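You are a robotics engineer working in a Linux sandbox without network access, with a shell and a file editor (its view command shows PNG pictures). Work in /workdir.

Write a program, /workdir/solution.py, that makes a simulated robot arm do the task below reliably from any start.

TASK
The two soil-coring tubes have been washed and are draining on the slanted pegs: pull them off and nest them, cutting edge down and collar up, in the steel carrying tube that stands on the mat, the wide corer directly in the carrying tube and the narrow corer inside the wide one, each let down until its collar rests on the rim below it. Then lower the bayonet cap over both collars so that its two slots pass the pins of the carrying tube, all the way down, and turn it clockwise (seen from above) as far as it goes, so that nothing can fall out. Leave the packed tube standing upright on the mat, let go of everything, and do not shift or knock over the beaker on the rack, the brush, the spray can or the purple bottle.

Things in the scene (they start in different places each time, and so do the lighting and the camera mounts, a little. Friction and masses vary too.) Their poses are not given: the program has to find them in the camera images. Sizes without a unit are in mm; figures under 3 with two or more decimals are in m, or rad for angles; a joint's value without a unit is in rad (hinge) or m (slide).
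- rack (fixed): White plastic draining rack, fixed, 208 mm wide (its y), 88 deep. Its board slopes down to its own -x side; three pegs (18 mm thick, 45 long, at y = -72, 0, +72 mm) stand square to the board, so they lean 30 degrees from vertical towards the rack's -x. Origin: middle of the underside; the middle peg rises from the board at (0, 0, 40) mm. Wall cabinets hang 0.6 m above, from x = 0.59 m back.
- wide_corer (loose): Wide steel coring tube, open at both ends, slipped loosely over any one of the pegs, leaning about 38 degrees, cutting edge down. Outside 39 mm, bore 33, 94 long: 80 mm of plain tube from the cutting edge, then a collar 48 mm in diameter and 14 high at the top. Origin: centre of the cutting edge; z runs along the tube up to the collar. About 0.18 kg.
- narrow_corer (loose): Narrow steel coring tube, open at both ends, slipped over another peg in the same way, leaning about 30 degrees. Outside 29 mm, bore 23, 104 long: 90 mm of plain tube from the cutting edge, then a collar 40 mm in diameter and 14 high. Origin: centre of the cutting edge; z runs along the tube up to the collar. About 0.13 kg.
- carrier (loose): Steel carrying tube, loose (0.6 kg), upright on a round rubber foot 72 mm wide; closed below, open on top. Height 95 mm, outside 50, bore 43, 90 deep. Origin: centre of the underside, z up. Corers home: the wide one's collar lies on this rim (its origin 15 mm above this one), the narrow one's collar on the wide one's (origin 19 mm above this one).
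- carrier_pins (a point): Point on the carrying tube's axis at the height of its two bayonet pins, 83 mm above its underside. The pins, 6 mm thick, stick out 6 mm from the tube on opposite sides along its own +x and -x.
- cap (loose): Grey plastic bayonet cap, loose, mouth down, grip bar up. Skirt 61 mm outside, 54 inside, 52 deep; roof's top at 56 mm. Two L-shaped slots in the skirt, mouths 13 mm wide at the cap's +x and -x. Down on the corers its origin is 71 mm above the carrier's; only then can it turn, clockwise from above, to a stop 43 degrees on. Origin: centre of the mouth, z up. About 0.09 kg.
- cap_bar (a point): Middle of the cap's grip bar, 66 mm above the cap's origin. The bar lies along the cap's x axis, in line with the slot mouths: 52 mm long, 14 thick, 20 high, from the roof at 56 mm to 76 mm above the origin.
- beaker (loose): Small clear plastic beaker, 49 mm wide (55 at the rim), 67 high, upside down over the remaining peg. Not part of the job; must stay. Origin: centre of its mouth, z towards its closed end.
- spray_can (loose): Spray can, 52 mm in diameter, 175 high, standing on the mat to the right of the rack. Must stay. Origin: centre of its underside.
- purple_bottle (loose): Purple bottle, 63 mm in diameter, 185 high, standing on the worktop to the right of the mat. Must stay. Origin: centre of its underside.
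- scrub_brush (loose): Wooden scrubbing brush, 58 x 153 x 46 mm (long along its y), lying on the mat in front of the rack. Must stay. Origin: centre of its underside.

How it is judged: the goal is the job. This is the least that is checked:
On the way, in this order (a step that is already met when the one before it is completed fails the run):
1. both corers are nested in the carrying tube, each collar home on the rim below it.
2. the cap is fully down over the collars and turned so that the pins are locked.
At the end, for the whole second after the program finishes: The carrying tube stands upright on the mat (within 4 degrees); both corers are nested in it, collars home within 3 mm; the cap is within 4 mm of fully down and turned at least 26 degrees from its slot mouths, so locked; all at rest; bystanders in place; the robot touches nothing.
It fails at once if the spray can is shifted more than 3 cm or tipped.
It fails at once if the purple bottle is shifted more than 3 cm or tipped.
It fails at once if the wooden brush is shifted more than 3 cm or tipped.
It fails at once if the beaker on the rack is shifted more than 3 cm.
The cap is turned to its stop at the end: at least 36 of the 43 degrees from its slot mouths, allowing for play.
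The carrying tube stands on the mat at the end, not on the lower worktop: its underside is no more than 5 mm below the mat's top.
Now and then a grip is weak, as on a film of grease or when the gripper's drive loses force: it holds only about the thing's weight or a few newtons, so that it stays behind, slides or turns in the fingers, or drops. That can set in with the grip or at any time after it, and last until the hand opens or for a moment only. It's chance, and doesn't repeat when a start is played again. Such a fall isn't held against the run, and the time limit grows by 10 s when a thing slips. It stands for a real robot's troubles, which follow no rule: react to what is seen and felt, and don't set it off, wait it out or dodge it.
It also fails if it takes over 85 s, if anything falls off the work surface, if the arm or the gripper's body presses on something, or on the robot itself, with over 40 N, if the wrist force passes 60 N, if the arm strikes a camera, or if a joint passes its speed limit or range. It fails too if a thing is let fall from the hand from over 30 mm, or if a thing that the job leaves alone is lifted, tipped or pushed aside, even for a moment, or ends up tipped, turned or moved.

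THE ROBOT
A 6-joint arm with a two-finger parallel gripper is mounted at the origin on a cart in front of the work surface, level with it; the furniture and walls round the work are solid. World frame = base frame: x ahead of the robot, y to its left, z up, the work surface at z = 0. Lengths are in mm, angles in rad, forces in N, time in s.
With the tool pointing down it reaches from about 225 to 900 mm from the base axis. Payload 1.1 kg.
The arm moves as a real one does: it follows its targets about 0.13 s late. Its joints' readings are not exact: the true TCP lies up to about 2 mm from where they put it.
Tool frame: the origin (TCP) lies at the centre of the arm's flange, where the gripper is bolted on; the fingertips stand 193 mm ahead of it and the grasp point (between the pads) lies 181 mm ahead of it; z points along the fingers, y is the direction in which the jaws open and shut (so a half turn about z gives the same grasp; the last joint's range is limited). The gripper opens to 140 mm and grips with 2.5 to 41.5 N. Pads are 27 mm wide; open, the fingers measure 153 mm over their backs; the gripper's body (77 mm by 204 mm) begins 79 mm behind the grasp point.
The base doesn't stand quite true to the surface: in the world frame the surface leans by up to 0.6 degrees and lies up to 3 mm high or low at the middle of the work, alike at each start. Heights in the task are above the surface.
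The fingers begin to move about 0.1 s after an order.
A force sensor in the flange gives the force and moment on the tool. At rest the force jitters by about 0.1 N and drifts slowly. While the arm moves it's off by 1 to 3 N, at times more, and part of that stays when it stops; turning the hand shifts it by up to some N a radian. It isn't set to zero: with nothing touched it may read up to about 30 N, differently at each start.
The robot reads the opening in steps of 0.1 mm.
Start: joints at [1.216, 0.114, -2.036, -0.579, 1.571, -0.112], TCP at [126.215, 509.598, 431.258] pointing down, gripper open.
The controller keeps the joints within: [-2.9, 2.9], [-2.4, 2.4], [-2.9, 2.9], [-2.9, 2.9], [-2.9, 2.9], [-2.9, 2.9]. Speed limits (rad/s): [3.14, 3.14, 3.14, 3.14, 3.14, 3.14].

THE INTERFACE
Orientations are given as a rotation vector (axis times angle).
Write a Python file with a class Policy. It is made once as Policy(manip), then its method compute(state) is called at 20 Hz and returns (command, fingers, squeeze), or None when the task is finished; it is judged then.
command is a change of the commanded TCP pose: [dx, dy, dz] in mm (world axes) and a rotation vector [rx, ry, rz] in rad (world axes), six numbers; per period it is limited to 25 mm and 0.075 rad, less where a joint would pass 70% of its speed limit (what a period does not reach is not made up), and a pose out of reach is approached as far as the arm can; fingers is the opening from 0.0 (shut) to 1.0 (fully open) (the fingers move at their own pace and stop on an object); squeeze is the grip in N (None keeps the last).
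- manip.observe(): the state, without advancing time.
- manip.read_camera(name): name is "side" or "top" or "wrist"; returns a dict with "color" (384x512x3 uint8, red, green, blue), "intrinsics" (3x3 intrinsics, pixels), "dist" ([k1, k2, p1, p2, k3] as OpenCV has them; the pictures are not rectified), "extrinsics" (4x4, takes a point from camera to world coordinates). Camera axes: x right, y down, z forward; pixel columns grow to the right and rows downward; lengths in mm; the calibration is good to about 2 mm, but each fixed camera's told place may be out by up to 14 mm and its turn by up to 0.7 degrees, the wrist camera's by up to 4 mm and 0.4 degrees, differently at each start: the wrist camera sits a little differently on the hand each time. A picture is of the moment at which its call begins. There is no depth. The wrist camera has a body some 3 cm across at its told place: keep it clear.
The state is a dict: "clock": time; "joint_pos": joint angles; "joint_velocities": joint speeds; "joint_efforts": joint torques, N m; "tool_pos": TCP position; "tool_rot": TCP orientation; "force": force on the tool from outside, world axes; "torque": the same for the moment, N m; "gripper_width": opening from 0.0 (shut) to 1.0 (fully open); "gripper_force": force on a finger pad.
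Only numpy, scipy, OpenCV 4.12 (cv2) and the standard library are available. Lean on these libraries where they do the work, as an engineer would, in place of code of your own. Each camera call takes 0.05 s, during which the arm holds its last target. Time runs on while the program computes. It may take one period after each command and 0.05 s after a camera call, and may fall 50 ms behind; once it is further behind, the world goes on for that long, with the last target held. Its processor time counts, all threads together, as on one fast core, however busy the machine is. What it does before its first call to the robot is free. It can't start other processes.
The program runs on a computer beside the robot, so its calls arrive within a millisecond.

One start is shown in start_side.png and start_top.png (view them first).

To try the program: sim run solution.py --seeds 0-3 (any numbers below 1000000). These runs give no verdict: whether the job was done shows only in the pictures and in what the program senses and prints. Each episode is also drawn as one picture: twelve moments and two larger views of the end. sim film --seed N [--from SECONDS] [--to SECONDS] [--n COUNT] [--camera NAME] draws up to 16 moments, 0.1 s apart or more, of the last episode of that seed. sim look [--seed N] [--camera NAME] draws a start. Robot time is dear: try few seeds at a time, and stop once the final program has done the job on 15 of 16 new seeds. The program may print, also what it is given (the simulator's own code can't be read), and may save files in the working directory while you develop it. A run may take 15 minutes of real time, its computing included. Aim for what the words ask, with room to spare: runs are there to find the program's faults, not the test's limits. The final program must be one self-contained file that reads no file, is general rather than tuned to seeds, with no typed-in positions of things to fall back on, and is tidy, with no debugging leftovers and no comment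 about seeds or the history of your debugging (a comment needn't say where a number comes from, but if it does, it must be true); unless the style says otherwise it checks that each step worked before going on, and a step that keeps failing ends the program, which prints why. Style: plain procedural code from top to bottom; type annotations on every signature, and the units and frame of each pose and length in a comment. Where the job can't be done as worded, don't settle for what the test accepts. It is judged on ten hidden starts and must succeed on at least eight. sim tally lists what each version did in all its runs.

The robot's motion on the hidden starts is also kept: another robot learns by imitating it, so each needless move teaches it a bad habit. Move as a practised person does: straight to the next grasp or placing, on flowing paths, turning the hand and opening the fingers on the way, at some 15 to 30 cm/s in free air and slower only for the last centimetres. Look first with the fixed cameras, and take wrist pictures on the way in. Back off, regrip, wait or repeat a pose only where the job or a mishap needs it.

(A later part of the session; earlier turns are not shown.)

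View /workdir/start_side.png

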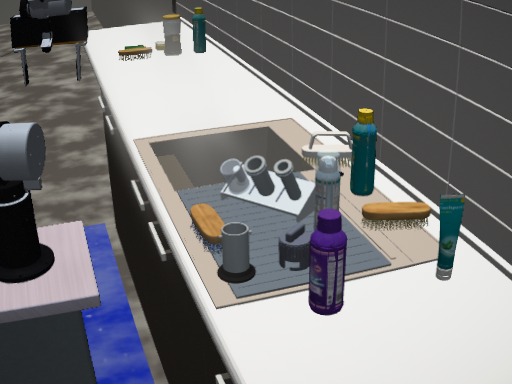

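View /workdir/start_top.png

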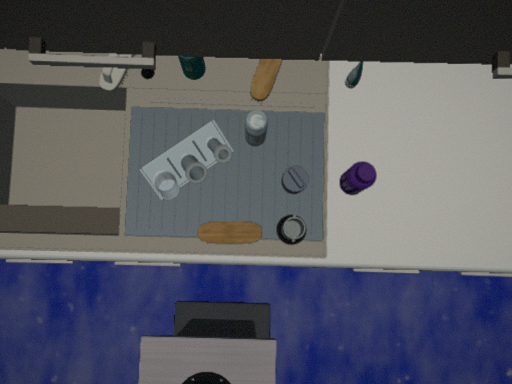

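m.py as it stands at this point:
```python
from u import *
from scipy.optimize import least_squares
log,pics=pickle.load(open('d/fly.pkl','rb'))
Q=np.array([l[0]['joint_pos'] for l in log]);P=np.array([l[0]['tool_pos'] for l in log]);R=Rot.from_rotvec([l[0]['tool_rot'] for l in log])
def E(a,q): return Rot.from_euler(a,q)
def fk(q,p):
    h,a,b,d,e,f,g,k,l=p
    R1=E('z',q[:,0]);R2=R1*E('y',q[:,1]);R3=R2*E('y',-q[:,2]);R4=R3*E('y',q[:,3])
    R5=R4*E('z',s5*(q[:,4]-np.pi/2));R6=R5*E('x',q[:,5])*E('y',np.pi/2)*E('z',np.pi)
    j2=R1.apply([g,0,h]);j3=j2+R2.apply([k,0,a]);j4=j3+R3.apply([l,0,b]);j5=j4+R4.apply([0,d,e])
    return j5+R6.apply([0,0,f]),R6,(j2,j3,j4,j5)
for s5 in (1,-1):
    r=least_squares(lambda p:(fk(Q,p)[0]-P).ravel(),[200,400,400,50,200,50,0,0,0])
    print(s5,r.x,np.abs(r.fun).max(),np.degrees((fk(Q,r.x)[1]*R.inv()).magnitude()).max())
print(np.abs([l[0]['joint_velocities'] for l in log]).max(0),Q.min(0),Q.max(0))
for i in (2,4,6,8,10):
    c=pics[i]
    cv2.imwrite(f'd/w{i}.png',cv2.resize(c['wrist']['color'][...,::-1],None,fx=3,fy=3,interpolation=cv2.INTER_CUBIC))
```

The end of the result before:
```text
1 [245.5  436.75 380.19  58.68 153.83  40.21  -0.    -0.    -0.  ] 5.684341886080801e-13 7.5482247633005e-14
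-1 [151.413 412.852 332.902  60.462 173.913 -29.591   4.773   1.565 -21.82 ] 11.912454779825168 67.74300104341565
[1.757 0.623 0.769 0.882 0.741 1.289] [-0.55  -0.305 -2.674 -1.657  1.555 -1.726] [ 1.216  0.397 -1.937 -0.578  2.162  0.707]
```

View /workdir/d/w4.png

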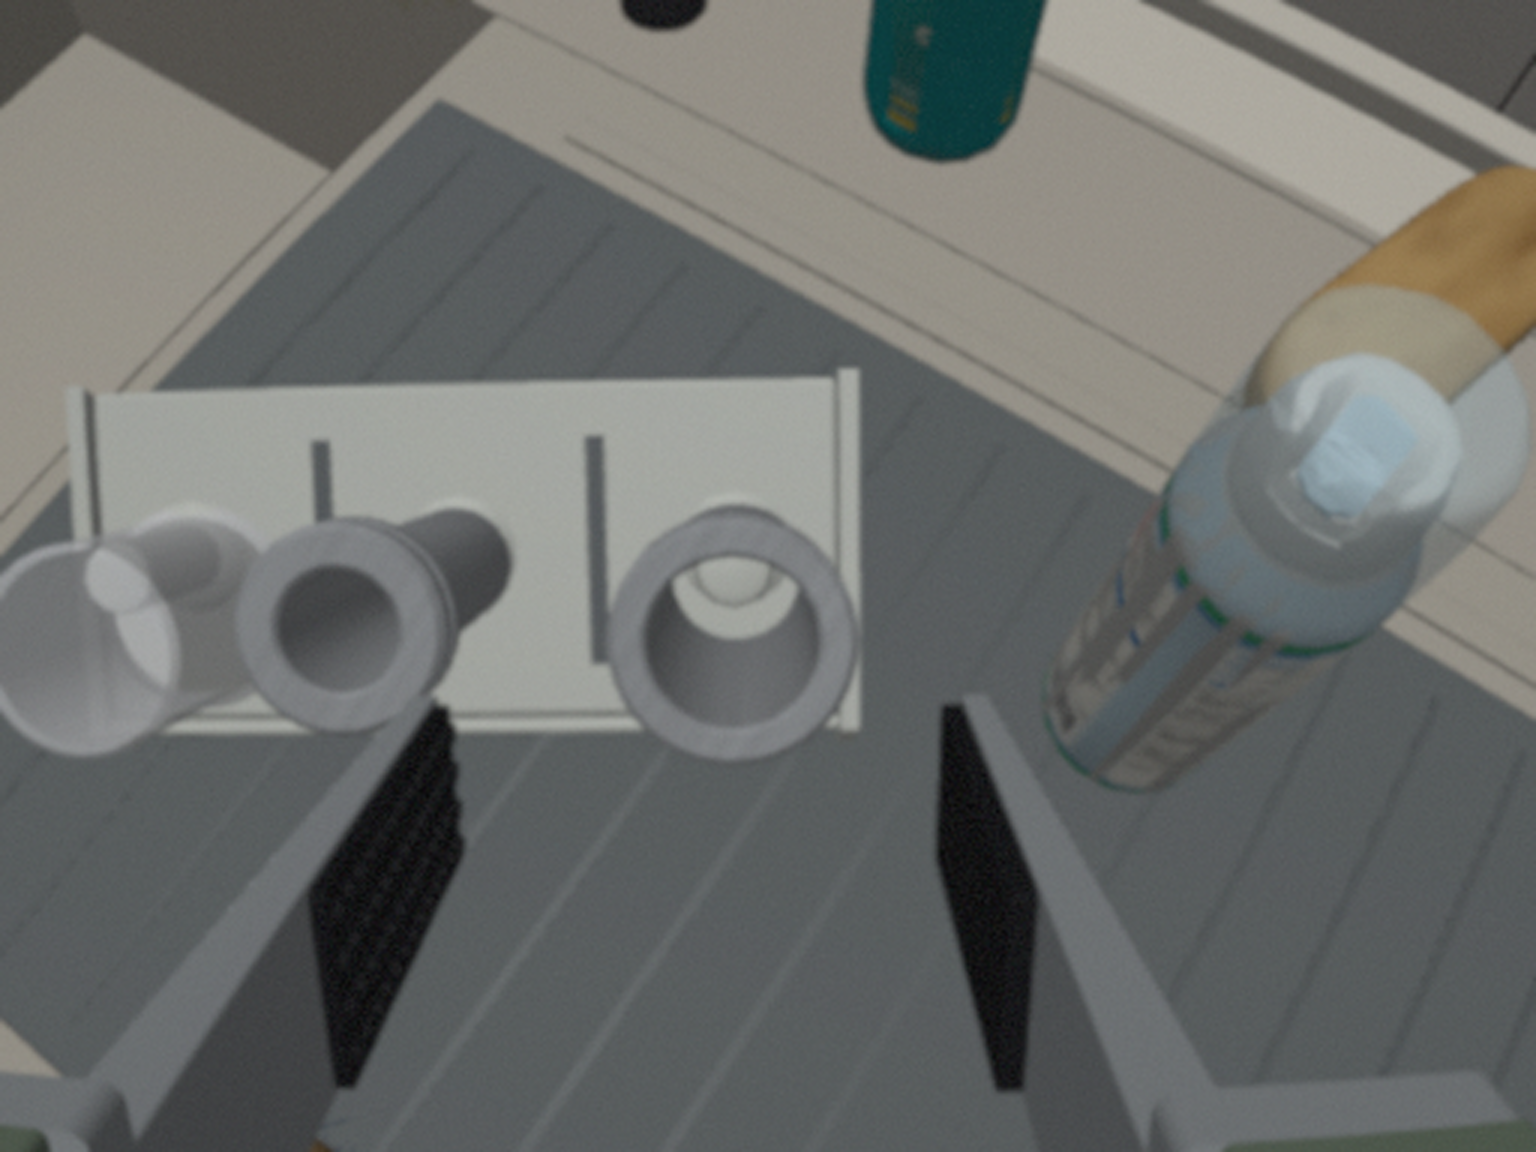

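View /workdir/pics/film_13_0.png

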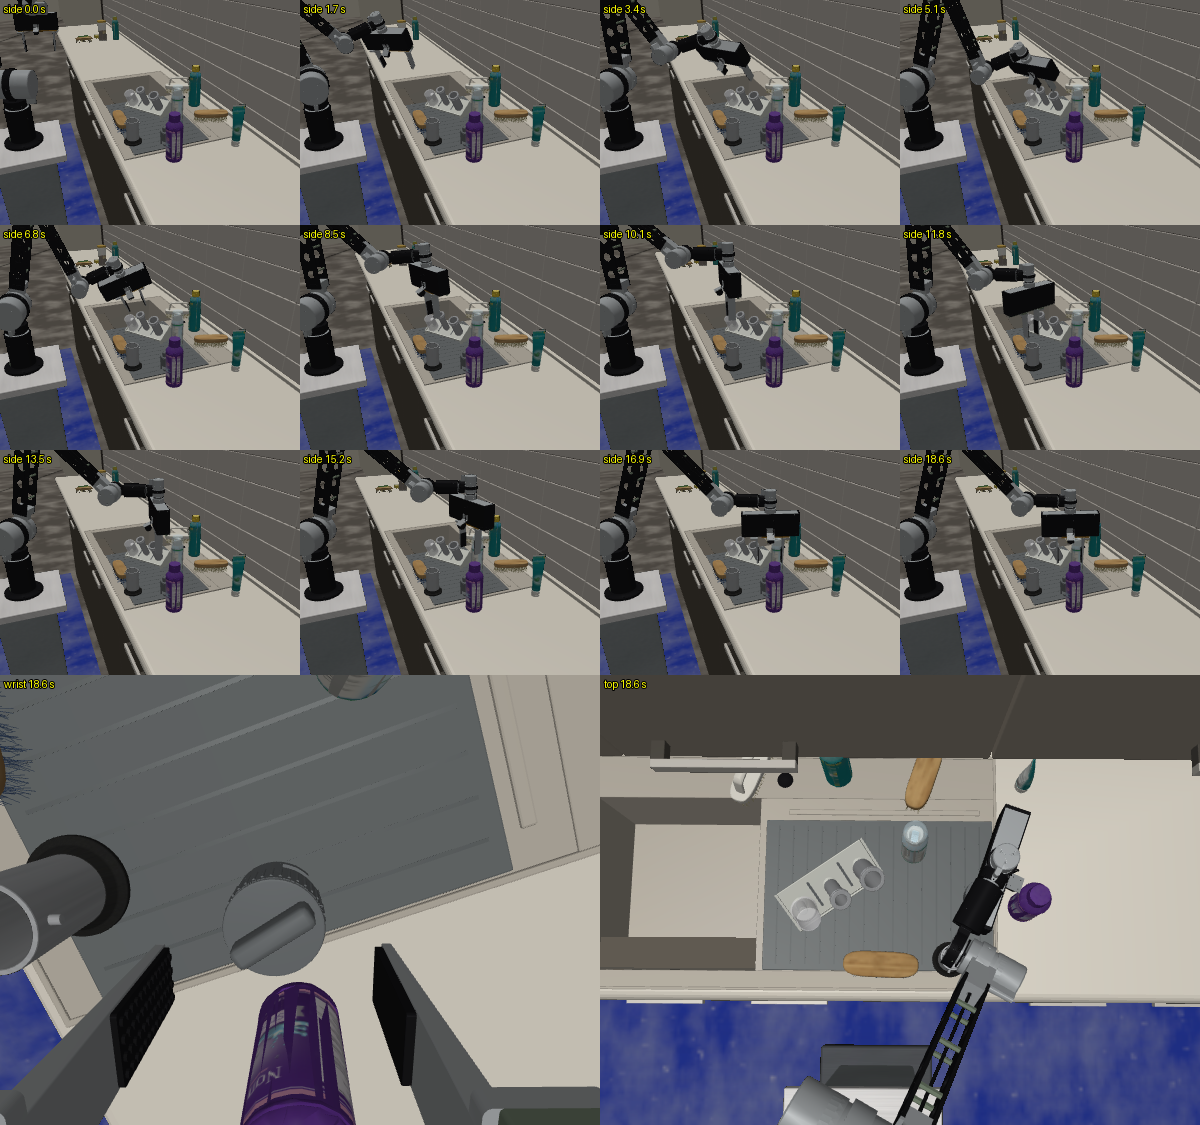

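```bash
cd /workdir; cat > vis.py <<'E'
from dataclasses import dataclass
from typing import Callable
import cv2, numpy as np
from scipy.optimize import least_squares
from scipy.spatial.transform import Rotation
cv2.setNumThreads(1)
Array=np.ndarray
def pose(position=(0,0,0), rotvec=(0,0,0)):
    T=np.eye(4);T[:3,:3]=cv2.Rodrigues(np.array(rotvec,float))[0];T[:3,3]=position;return T
def apply(T,p): return np.asarray(p)@T[:3,:3].T+T[:3,3]
inv=np.linalg.inv
@dataclass
class View:
    image: Array; K: Array; eye: Array; hand: Array; opening: float; hidden: Array=None
def mkview(c,st):
    K=c['intrinsics'].copy();K[:2,2]+=(32,24)
    m=cv2.initUndistortRectifyMap(c['intrinsics'],np.array(c['dist']),None,K,(576,432),cv2.CV_32FC1)
    im=cv2.remap(c['color'],*m,cv2.INTER_LINEAR,borderMode=cv2.BORDER_REPLICATE)
    im=cv2.GaussianBlur(im.astype(np.float32),(0,0),0.6)
    hid=((m[0]<2)|(m[0]>509)|(m[1]<2)|(m[1]>381)).astype(np.uint8)
    return View(im,K,c['extrinsics'].copy(),pose(st['tool_pos'],st['tool_rot']),st['gripper_width']*140,hid)
def project(v,P):
    p=apply(inv(v.eye),P)@v.K.T;return p[...,:2]/p[...,2:]
def ring(r,z,n=48):
    a=np.linspace(0,2*np.pi,n,endpoint=False);c,s=np.cos(a),np.sin(a)
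    return np.c_[r*c,r*s,0*a+z,-s,c,0*a]
def line(p,q,n=10):
    p,q=np.array(p,float),np.array(q,float)
    return np.c_[np.linspace(p,q,n),np.tile((q-p)/np.linalg.norm(q-p),(n,1))]
def through(e,eye,r,z):
    t=(z-e[:,2])/(eye[2]-e[:,2]);h=e[:,:2]+t[:,None]*(eye[:2]-e[:,:2])
    return (t>1e-6)&(t<1)&(np.hypot(*h.T)<r)
def facing(e,eye): return e[((eye[:2]-e[:,:2])*e[:,:2]).sum(1)>0]
def flanks(r,z0,z1,eye,n=10):
    d=np.hypot(*eye[:2])
    if d<r*1.05: return np.zeros((0,6))
    return np.vstack([line((r*np.cos(a),r*np.sin(a),z0),(r*np.cos(a),r*np.sin(a),z1),n) for a in np.arctan2(eye[1],eye[0])+np.array([1,-1])*np.arccos(r/d)])
def measure(v,P,Tn,reach):
    uv=project(v,P);t=project(v,P+0.1*Tn)-uv;n=t[:,::-1]*[1,-1]/np.linalg.norm(t,axis=1,keepdims=True)
    s=np.arange(-reach-1.5,reach+1.51,0.5)
    g=(uv[:,None]+s[None,:,None]*n[:,None]).astype(np.float32)
    prof=cv2.remap(v.image,g,None,cv2.INTER_LINEAR)
    d=np.linalg.norm(prof[:,4:]-prof[:,:-4],axis=2)/np.sqrt(3)/2; s=s[2:-2]
    pk=(d[:,1:-1]>=d[:,:-2])&(d[:,1:-1]>d[:,2:])
    sc=pk*np.sqrt(d[:,1:-1])*np.exp(-0.5*(s[1:-1]/reach)**2)
    k=sc.argmax(1)+1;i=np.arange(len(k));a,b,c=d[i,k-1],d[i,k],d[i,k+1]
    off=s[k]+0.25*(a-c)/np.minimum(a-2*b+c,-1e-6)
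    seen=cv2.remap(v.hidden,uv[:,None].astype(np.float32),None,cv2.INTER_NEAREST,borderValue=1)[:,0]==0
    w=np.clip((b-1)/4,0,1)*(sc.max(1)>0)*seen
    return uv+np.where(w>0,off,0)[:,None]*n,n,w,seen
def draw(v,P,sc=3,im=None,col=(0,0,255)):
    if im is None: im=cv2.resize(np.clip(v.image[...,::-1]*1.4,0,255).astype(np.uint8),None,fx=sc,fy=sc,interpolation=cv2.INTER_CUBIC)
    for u in project(v,P): cv2.circle(im,tuple(np.round(((u+.5)*sc-.5)*16).astype(int).tolist()),14,col,-1,cv2.LINE_AA,4)
    return im
E
cat > m.py <<'E'
from vis import *
import pickle
np.set_printoptions(precision=2,suppress=True,linewidth=160)
log,pics=pickle.load(open('d/fly.pkl','rb'))
D=[pickle.load(open(f'd/start{k}.pkl','rb')) for k in range(12)]
def pads(w,g):
    t,z0,z1,xa,xb,dy=g;E=[]
    for s in(1,-1):
        yi,yo=s*(w/2+dy),s*(w/2+t)
        E+=[line((xb+3,yi,z1),(xa-3,yi,z1)),line((xb,yi,z0+4),(xb,yi,z1-4)),line((xa,yo,z0+4),(xa,yo,z1-4)),line((xb+3,yo,z0),(xa-3,yo,z0))]
    return np.vstack(E)
V=[mkview(p['wrist'],p['state']) for p in pics]
ims=[]
for v in (V[0],V[4],V[10],mkview(D[1]['wrist'],D[1]['state'])):
    ims.append(draw(v,apply(v.hand,pads(v.opening,(3,150,193,13.5,-13.5,0))[:,:3]))[700:1250])
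cv2.imwrite('d/a.png',np.vstack(ims))
E
python3 m.py
```

View /workdir/d/a.png

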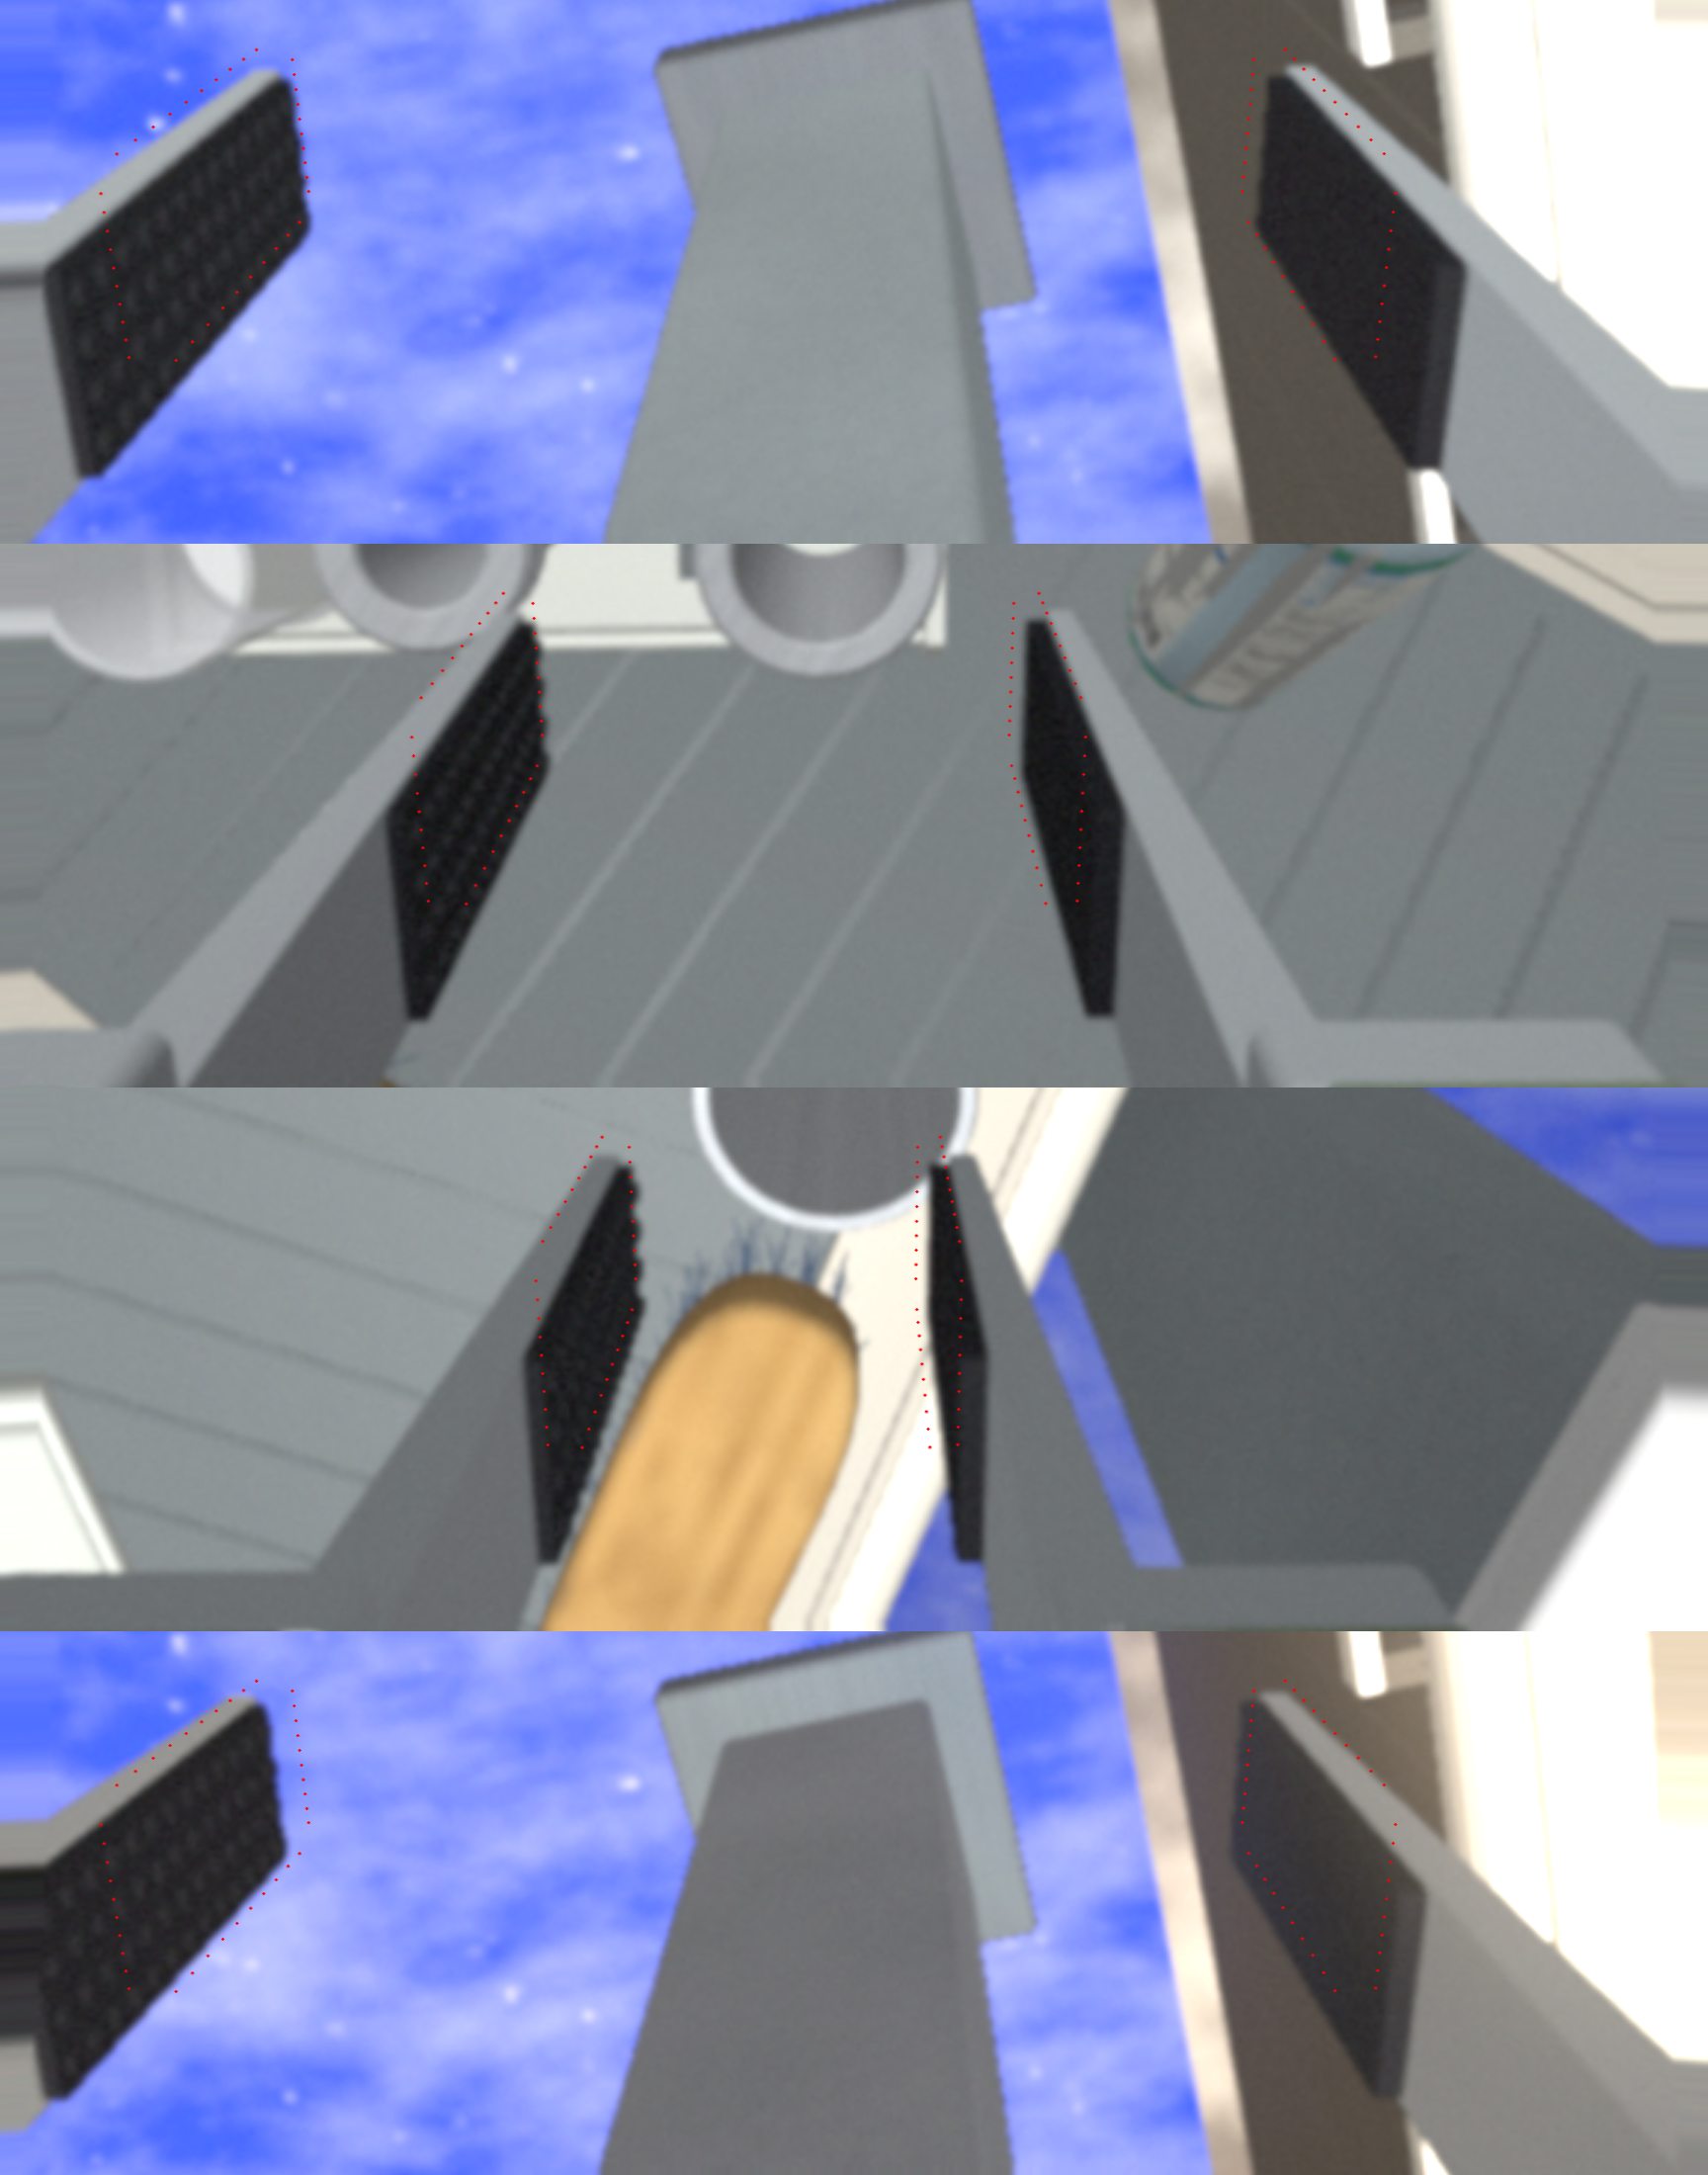

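```bash
cd /workdir; cat > ba.py <<'E'
from vis import *
import pickle,copy
np.set_printoptions(precision=2,suppress=True,linewidth=160)
log,pics=pickle.load(open('d/fly.pkl','rb'))
V=[mkview(p['wrist'],p['state']) for p in pics]
H0=inv(V[0].hand)@V[0].eye
def back(v,uv,z):
    d=v.eye[:3,:3]@inv(v.K)@[*uv,1];return v.eye[:3,3]+d*(z-v.eye[2,3])/d[2]
def tri(obs):
    def f(p): return np.concatenate([project(V[i],p)-(np.array(uv)+[32,24]) for i,uv in obs])
    r=least_squares(f,[500,0,100]);print(r.x,r.fun);return r.x
car=tri([(8,(258,193)),(9,(257,203)),(10,(249,211))])
wid=tri([(2,(247,177)),(3,(244,190)),(4,(244,211))])
nar=tri([(4,(110,208)),(5,(194,210)),(6,(231,245))])
cap=tri([(12,(246,196)),(13,(238,208)),(14,(233,214))])
def pads(w,g):
    t,z0,z1,xa,xb,dy,dy2=g;E=[]
    for s in(1,-1):
        yi,yo=s*(w/2+(dy if s>0 else dy2)),s*(w/2+t)
        E+=[line((xb+3,yi,z1),(xa-3,yi,z1)),line((xb,yi,z0+4),(xb,yi,z1-4)),line((xa,yo,z0+4),(xa,yo,z1-4)),line((xb+3,yo,z0),(xa-3,yo,z0))]
    return np.vstack(E)
def tilt(p,yaw,lean): return pose(p,(0,0,np.radians(yaw)))@pose((0,0,0),(0,-np.radians(lean),0))
x0=np.r_[np.zeros(6),[3,134,191,12,-12,0,0],car,25,21.5,wid,33,38,24,16.5,nar,33,30,20,11.5,cap,30.5,36,-90]
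sig=np.r_[[4]*3,[.005]*3,[5]*7,[50]*3,2,2,[50]*3,10,10,2,2,[50]*3,10,10,2,2,[50]*3,2,2,10]
def items(x):
    out=[]
    for i in (0,2,4,6,8,10,14): out.append((i,V[i].hand,pads(V[i].opening,x[6:13])))
    for i in (8,9,10): out.append((i,pose(x[13:16]),np.vstack([ring(x[16],0),ring(x[17],0),ring(x[36],x[37])[[k for k in range(48) if np.cos(k/48*2*np.pi-np.arctan2(V[i].hand[1,0],V[i].hand[0,0]))>.3]]])))
    for i in (2,3,4): out.append((i,tilt(x[18:21],*x[21:23]),np.vstack([ring(x[23],0),ring(x[24],0)])))
    for i in (1,2,3,4,5,6): out.append((i,tilt(x[25:28],*x[28:30]),np.vstack([ring(x[30],0),ring(x[31],0)])))
    for i in (7,11,12,13,14): out.append((i,pose(x[32:35]),ring(x[35],0)))
    return out
def view(i,x):
    v=copy.copy(V[i]);v.eye=v.hand@pose(x[:3])@H0@pose((0,0,0),x[3:6]);return v
x=x0.copy();x[:3]=(1,-1.5,0)
for reach in (5,4,3,3,2,2,2):
    M=[measure(view(i,x),apply(T,e[:,:3]),e[:,3:]@T[:3,:3].T,reach) for i,T,e in items(x)]
    def f(x): return np.r_[np.concatenate([((project(view(i,x),apply(T,e[:,:3]))-m[0])*m[1]).sum(1)*m[2] for (i,T,e),m in zip(items(x),M)]),(x-x0)/sig*.3]
    r=least_squares(f,x,loss='cauchy',f_scale=max(.4,reach/4),x_scale=sig);x=r.x
    print(np.median(np.abs(r.fun)),x[:3],np.degrees(x[3:6]))
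print('pads',x[6:13],'\ncar',x[13:18],x[36:],'\nwide',x[18:25],'\nnar',x[25:32],'\ncap',x[32:36])
ims={}
for i,T,e in items(x): ims[i]=draw(view(i,x),apply(T,e[:,:3]),2,ims.get(i))
cv2.imwrite('d/a.png',np.vstack([np.hstack([ims[a][250:800,200:1100] for a in row]) for row in ((1,4),(6,10),(12,14))]))
E
python3 ba.py
```

View /workdir/d/a.png

```text
[ 405.94 -177.29  111.06] [-0.64  1.67 -0.47 -0.54 -0.36 -0.65]
[558.03 -19.85 104.96] [ 0.55  0.04  0.    0.03 -0.42 -0.05]
[511.53  33.7  139.02] [-0.08 -1.67  0.93  0.96 -1.67  0.02]
[ 535.12 -236.24   69.27] [-0.1  -3.57 -1.1  -0.33 -1.65  2.35]
0.35891454016525404 [-0.71 -2.52 -0.3 ] [ 0.7   0.21 -0.11]
0.3367468674363435 [-0.56 -2.73 -0.26] [ 0.77  0.25 -0.24]
0.337781390587674 [-0.41 -2.74 -0.74] [ 0.77  0.24 -0.29]
0.33738418561261996 [-0.35 -2.72 -1.16] [ 0.78  0.23 -0.28]
0.3040487587093019 [-0.04 -2.77 -0.74] [ 0.7   0.25 -0.3 ]
0.3007871856286355 [-0.03 -2.8  -0.57] [ 0.69  0.26 -0.31]
0.29910179370107803 [-0.03 -2.79 -0.69] [ 0.7   0.26 -0.3 ]
pads [  2.59 135.35 190.14  10.97 -13.47  -0.07   0.41] 
car [ 407.62 -176.56  106.18   24.31   21.68] [ 35.78 -96.53] 
wide [551.76 -22.74 126.33  34.7   39.48  24.06  16.68] 
nar [510.91  36.2  138.51  31.79  31.86  19.26  11.72] 
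cap [ 533.98 -235.5    62.73   30.12]
```

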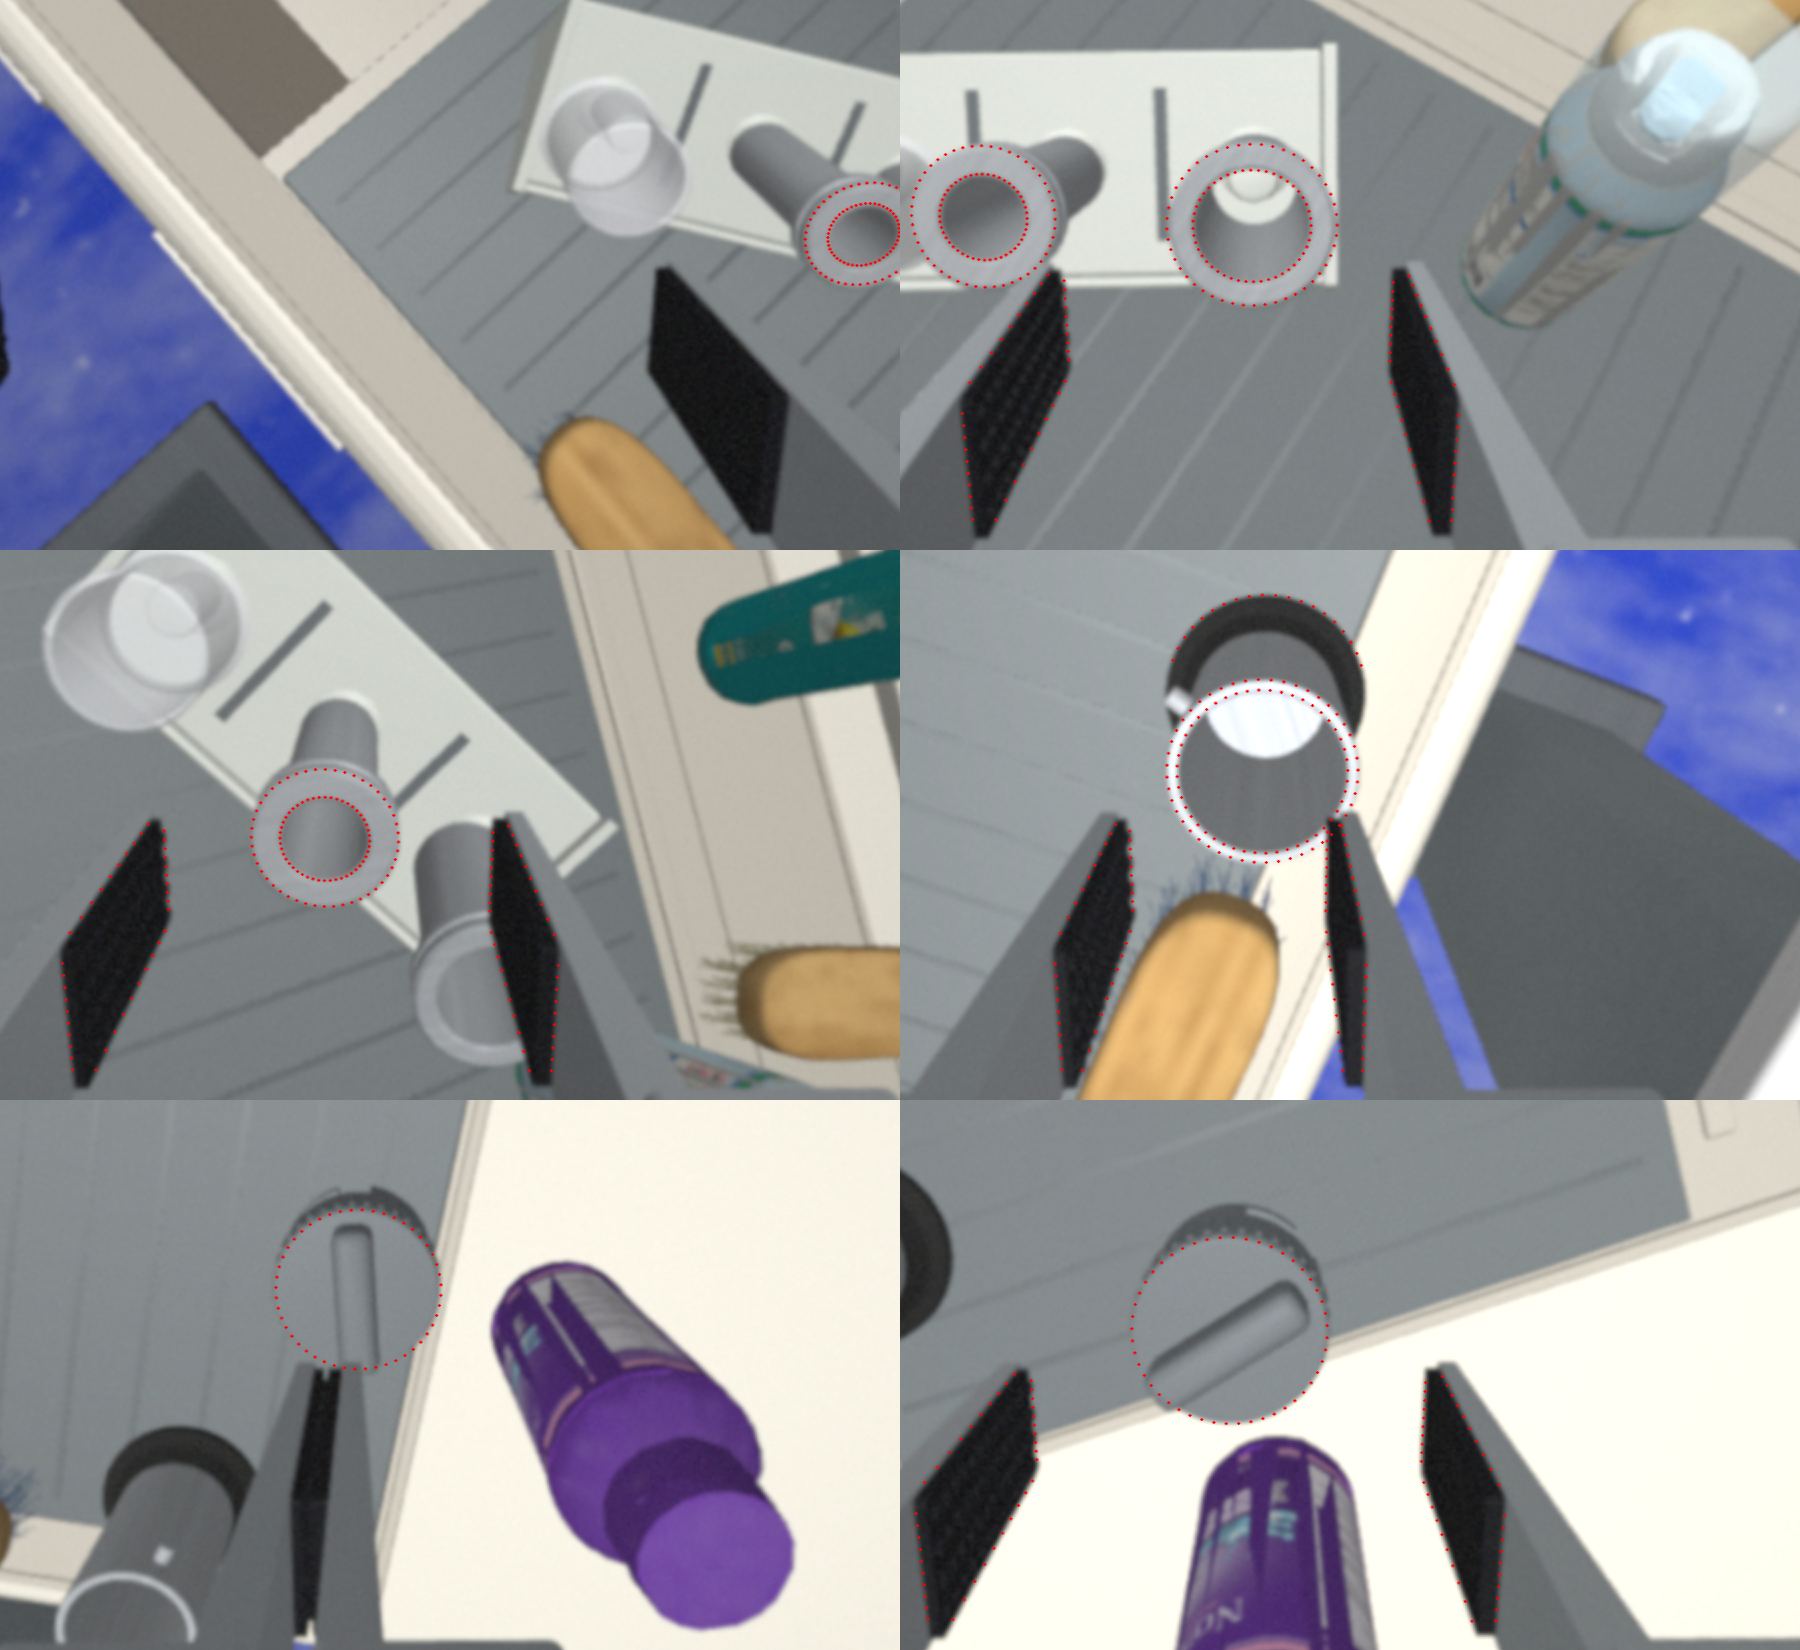

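```bash
cd /workdir; cat > m.py <<'E'
from vis import *
import pickle,copy
np.set_printoptions(precision=2,suppress=True,linewidth=160)
log,pics=pickle.load(open('d/fly.pkl','rb'))
D=[pickle.load(open(f'd/start{k}.pkl','rb')) for k in range(12)]
V=[mkview(p['wrist'],p['state']) for p in D+pics[1:11]]
H0=inv(V[0].hand)@V[0].eye
def pads(w,g):
    t,z0,z1,xa,dy,dy2=g;E=[];xb=-xa
    for s in(1,-1):
        yi,yo=s*(w/2+(dy if s>0 else dy2)),s*(w/2+t)
        E+=[line((xb+3,yi,z1),(xa-3,yi,z1)),line((xb,yi,z0+4),(xb,yi,z1-4)),line((xa,yo,z0+4),(xa,yo,z1-4)),line((xb+3,yo,z0),(xa-3,yo,z0))]
    return np.vstack(E)
g0=np.array([2.6,135.3,190.2,12.2,0,.3])
def view(v,x):
    v=copy.copy(v);v.eye=pose(x[:3])@H0@pose((0,0,0),x[3:6]);return v
X=[]
for v in V:
    e=pads(v.opening,g0);L=np.log(v.image.mean(2)+10);best=[]
    c=np.array([[0,np.sign(p[1])*(v.opening/2+1),163] for p in e])
    for dx in np.arange(-6,6.1,1):
      for dy in np.arange(-6,6.1,1):
       for dz in (-3,0,3):
        w=view(v,np.array([dx,dy,dz,0,0,0]));uv=project(w,e[:,:3]);n=uv-project(w,c);n/=np.linalg.norm(n,axis=1,keepdims=True)
        s=lambda u:cv2.remap(L,u[None].astype(np.float32),None,1)
        best.append((np.minimum(s(uv+2.5*n)-s(uv-2.5*n),.4).mean(),dx,dy,dz))
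    X.append(np.r_[max(best)[1:],0,0,0])
X=np.array(X);n=len(V);x=np.r_[g0,X.ravel()];sig=np.tile([2.5]*3+[.003]*3,n)
for reach in (3,2,2,2):
    M=[measure(view(v,d),pads(v.opening,x[:6])[:,:3],pads(v.opening,x[:6])[:,3:],reach) for v,d in zip(V,x[6:].reshape(-1,6))]
    def f(x): return np.r_[np.concatenate([((project(view(v,d),pads(v.opening,x[:6])[:,:3])-m[0])*m[1]).sum(1)*m[2] for v,d,m in zip(V,x[6:].reshape(-1,6),M)]),x[6:]/sig*.3]
    r=least_squares(f,x,loss='soft_l1',f_scale=.4,x_scale=np.r_[[1]*6,sig],max_nfev=8);x=r.x
print(np.median(np.abs(r.fun)),x[:6]);X=x[6:].reshape(-1,6)
for v,d in zip(V,X):
    C=H0@inv(view(v,d).eye)
    print(d[:3],np.degrees(d[3:]),apply(C,[0,0,185])-[0,0,185],round(v.opening))
print(X[:12].mean(0))
E
python3 m.py
```

```text
0.13104108797037264 [  1.95 134.1  189.03  12.36  -0.66   0.33]
[ 2.19 -2.03 -0.16] [0.11 0.09 0.2 ] [-2.55  1.84 -0.03] 140
[ 1.76  1.89 -0.74] [0.09 0.03 0.12] [-2.04 -1.91  0.61] 140
[-0.25 -0.97  0.25] [0.19 0.06 0.03] [-0.29  0.8  -0.5 ] 140
[ 2.85 -0.8  -1.84] [ 0.09 -0.23 -0.22] [-3.06  1.4   1.78] 140
[-0.67 -0.49 -4.36] [ 0.1  -0.05  0.24] [0.32 0.78 4.22] 140
[-2.52 -1.41 -2.82] [ 0.03 -0.13 -0.18] [2.45 1.74 2.81] 140
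[-0.1   1.03 -0.53] [ 0.27 -0.21  0.19] [-0.74 -0.28  0.21] 140
[ 0.19 -1.78  1.51] [ 0.15 -0.02  0.12] [-0.64  1.92 -1.71] 140
[ 1.1   1.08 -0.49] [ 0.11 -0.22 -0.26] [-1.38 -0.51  0.4 ] 140
[ 0.56 -1.83 -0.01] [-0.12 -0.18  0.02] [-0.23  2.4   0.2 ] 140
[ 2.5   1.78 -3.22] [0.06 0.04 0.14] [-2.71 -1.84  3.12] 140
[ 2.98 -0.8  -2.7 ] [ 0.12 -0.41 -0.02] [-3.34  2.11  2.62] 140
[ 2.05 -1.99 -0.15] [0.11 0.08 0.2 ] [-2.41  1.86 -0.03] 140
[ 2.   -1.82 -0.14] [0.12 0.03 0.2 ] [-2.38  1.85 -0.04] 140
[ 1.4  -2.07  1.04] [0.06 0.06 0.2 ] [-1.6   1.99 -1.14] 70
[ 1.54 -2.06  0.98] [0.03 0.06 0.2 ] [-1.66  1.99 -1.04] 70
[ 1.62 -1.99  1.  ] [0.   0.05 0.28] [-1.67  2.   -1.03] 70
[ 1.76 -2.15  1.06] [-0.01  0.07  0.16] [-1.76  2.03 -1.07] 70
[ 0.84 -2.3   2.19] [0.06 0.12 0.24] [-1.06  2.06 -2.31] 42
[ 1.32 -2.01  2.34] [-0.07  0.02  0.31] [-1.18  2.11 -2.27] 42
[ 1.1  -2.36  2.24] [0.05 0.11 0.13] [-1.26  2.08 -2.33] 42
[ 1.11 -2.3   2.28] [0.04 0.09 0.17] [-1.23  2.11 -2.35] 42
[ 0.88 -0.36 -1.26  0.   -0.    0.  ]
```

```bash
cd /workdir; python3 - <<'E'
s=open('m.py').read()
a=s.index('X=np.array(X)')
s=s[:a]+'''X=np.array(X)[:12];idx=list(range(12))+[0]*10;x=np.r_[g0,X.ravel()];sig=np.tile([2.5]*3+[.003]*3,12)
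for reach in (3,2,2,2):
    M=[measure(view(v,d),pads(v.opening,x[:6])[:,:3],pads(v.opening,x[:6])[:,3:],reach) for v,d in zip(V,x[6:].reshape(-1,6)[idx])]
    def f(x): return np.r_[np.concatenate([((project(view(v,d),pads(v.opening,x[:6])[:,:3])-m[0])*m[1]).sum(1)*m[2] for v,d,m in zip(V,x[6:].reshape(-1,6)[idx],M)]),x[6:]/sig*.3]
    r=least_squares(f,x,loss='soft_l1',f_scale=.4,x_scale=np.r_[[1]*6,sig],max_nfev=15);x=r.x
print(np.median(np.abs(r.fun)),x[:6]);X=x[6:].reshape(-1,6)
for v,d in zip(V,X):
    C=H0@inv(view(v,d).eye)
    print(d[:3],np.degrees(d[3:]),apply(C,[0,0,185])-[0,0,185],round(v.opening))
print(X[:12].mean(0))
print(r.fun[:80*22].reshape(22,8,10).mean(2))
'''
open('m.py','w').write(s)
E
python3 m.py
```

```text
0.14304682599274926 [  2.64 136.43 191.36  12.34  -0.14   0.7 ]
[ 2.72 -2.07  1.11] [0.09 0.12 0.17] [-3.01  1.78 -1.27] 140
[2.23 2.16 0.5 ] [ 0.13 -0.    0.14] [-2.63 -2.08 -0.68] 140
[ 0.34 -0.92  1.48] [0.18 0.08 0.03] [-0.86  0.67 -1.74] 140
[ 3.55 -0.78 -0.61] [ 0.05 -0.2  -0.25] [-3.67  1.28  0.58] 140
[-0.11 -0.5  -3.18] [ 0.11 -0.02  0.2 ] [-0.26  0.67  3.03] 140
[-1.94 -1.48 -1.62] [ 0.03 -0.07 -0.2 ] [1.89 1.62 1.61] 140
[0.44 1.02 0.63] [ 0.29 -0.17  0.17] [-1.33 -0.4  -0.99] 140
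[ 0.75 -1.74  2.77] [ 0.16 -0.    0.11] [-1.22  1.8  -2.99] 140
[1.64 1.18 0.75] [ 0.12 -0.21 -0.24] [-1.96 -0.66 -0.85] 140
[ 1.11 -1.93  1.18] [-0.1  -0.12 -0.01] [-0.83  2.3  -1.03] 140
[ 3.09  1.77 -2.05] [0.07 0.09 0.14] [-3.32 -1.97  1.93] 140
[ 3.58 -0.84 -1.53] [ 0.13 -0.37 -0.04] [-3.98  1.97  1.42] 140
[ 1.45 -0.35 -0.05  0.   -0.    0.  ]
[[-0.12 -0.3  -0.25 -0.14 -0.23  0.1   0.31 -0.09]
 [-0.02 -0.12  0.14 -0.   -0.   -0.21  0.24 -0.01]
 [-0.04  0.02 -0.    0.02 -0.03 -0.21  0.17  0.01]
 [ 0.05 -0.34  0.2  -0.01 -0.03  0.23 -0.18  0.02]
 [-0.1  -0.09  0.12  0.04  0.06 -0.11  0.13 -0.03]
 [ 0.    0.02 -0.01 -0.    0.   -0.18  0.13  0.01]
 [-0.   -0.03  0.06 -0.01 -0.04 -0.12  0.14  0.01]
 [-0.01  0.06 -0.01  0.01 -0.07 -0.27  0.24  0.03]
 [ 0.02  0.02 -0.02 -0.01  0.08 -0.07  0.05 -0.02]
 [-0.13 -0.18  0.18  0.04  0.11 -0.16  0.17 -0.05]
 [ 0.04  0.08 -0.04 -0.02 -0.07 -0.13  0.11  0.02]
 [ 0.07 -0.6   0.52 -0.03 -0.05 -0.04  0.09  0.01]
 [-0.03 -0.06  0.   -0.15 -0.24  0.1  -0.22 -0.02]
 [ 0.02 -0.09  0.06 -0.2  -0.13  0.19 -0.41 -0.06]
 [ 0.15  0.22  0.12  0.07  0.13 -0.14 -0.56 -0.08]
 [ 0.06  0.06 -0.01 -0.11  0.24 -0.04 -0.41 -0.  ]
 [ 0.03  0.1   0.24 -0.09  0.28 -0.07 -0.09 -0.03]
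 [ 0.13  0.06  0.33  0.08  0.29 -0.1   0.11 -0.03]
 [ 0.04  0.04 -0.13  0.05  0.36  0.06 -0.12 -0.07]
 [ 0.13  0.17 -0.39 -0.01  0.47  0.37  0.18  0.01]
 [-0.09 -0.03 -0.25  0.01  0.35  0.04  0.18 -0.04]
 [ 0.15  0.15 -0.23  0.06  0.39  0.05  0.24 -0.06]]
```

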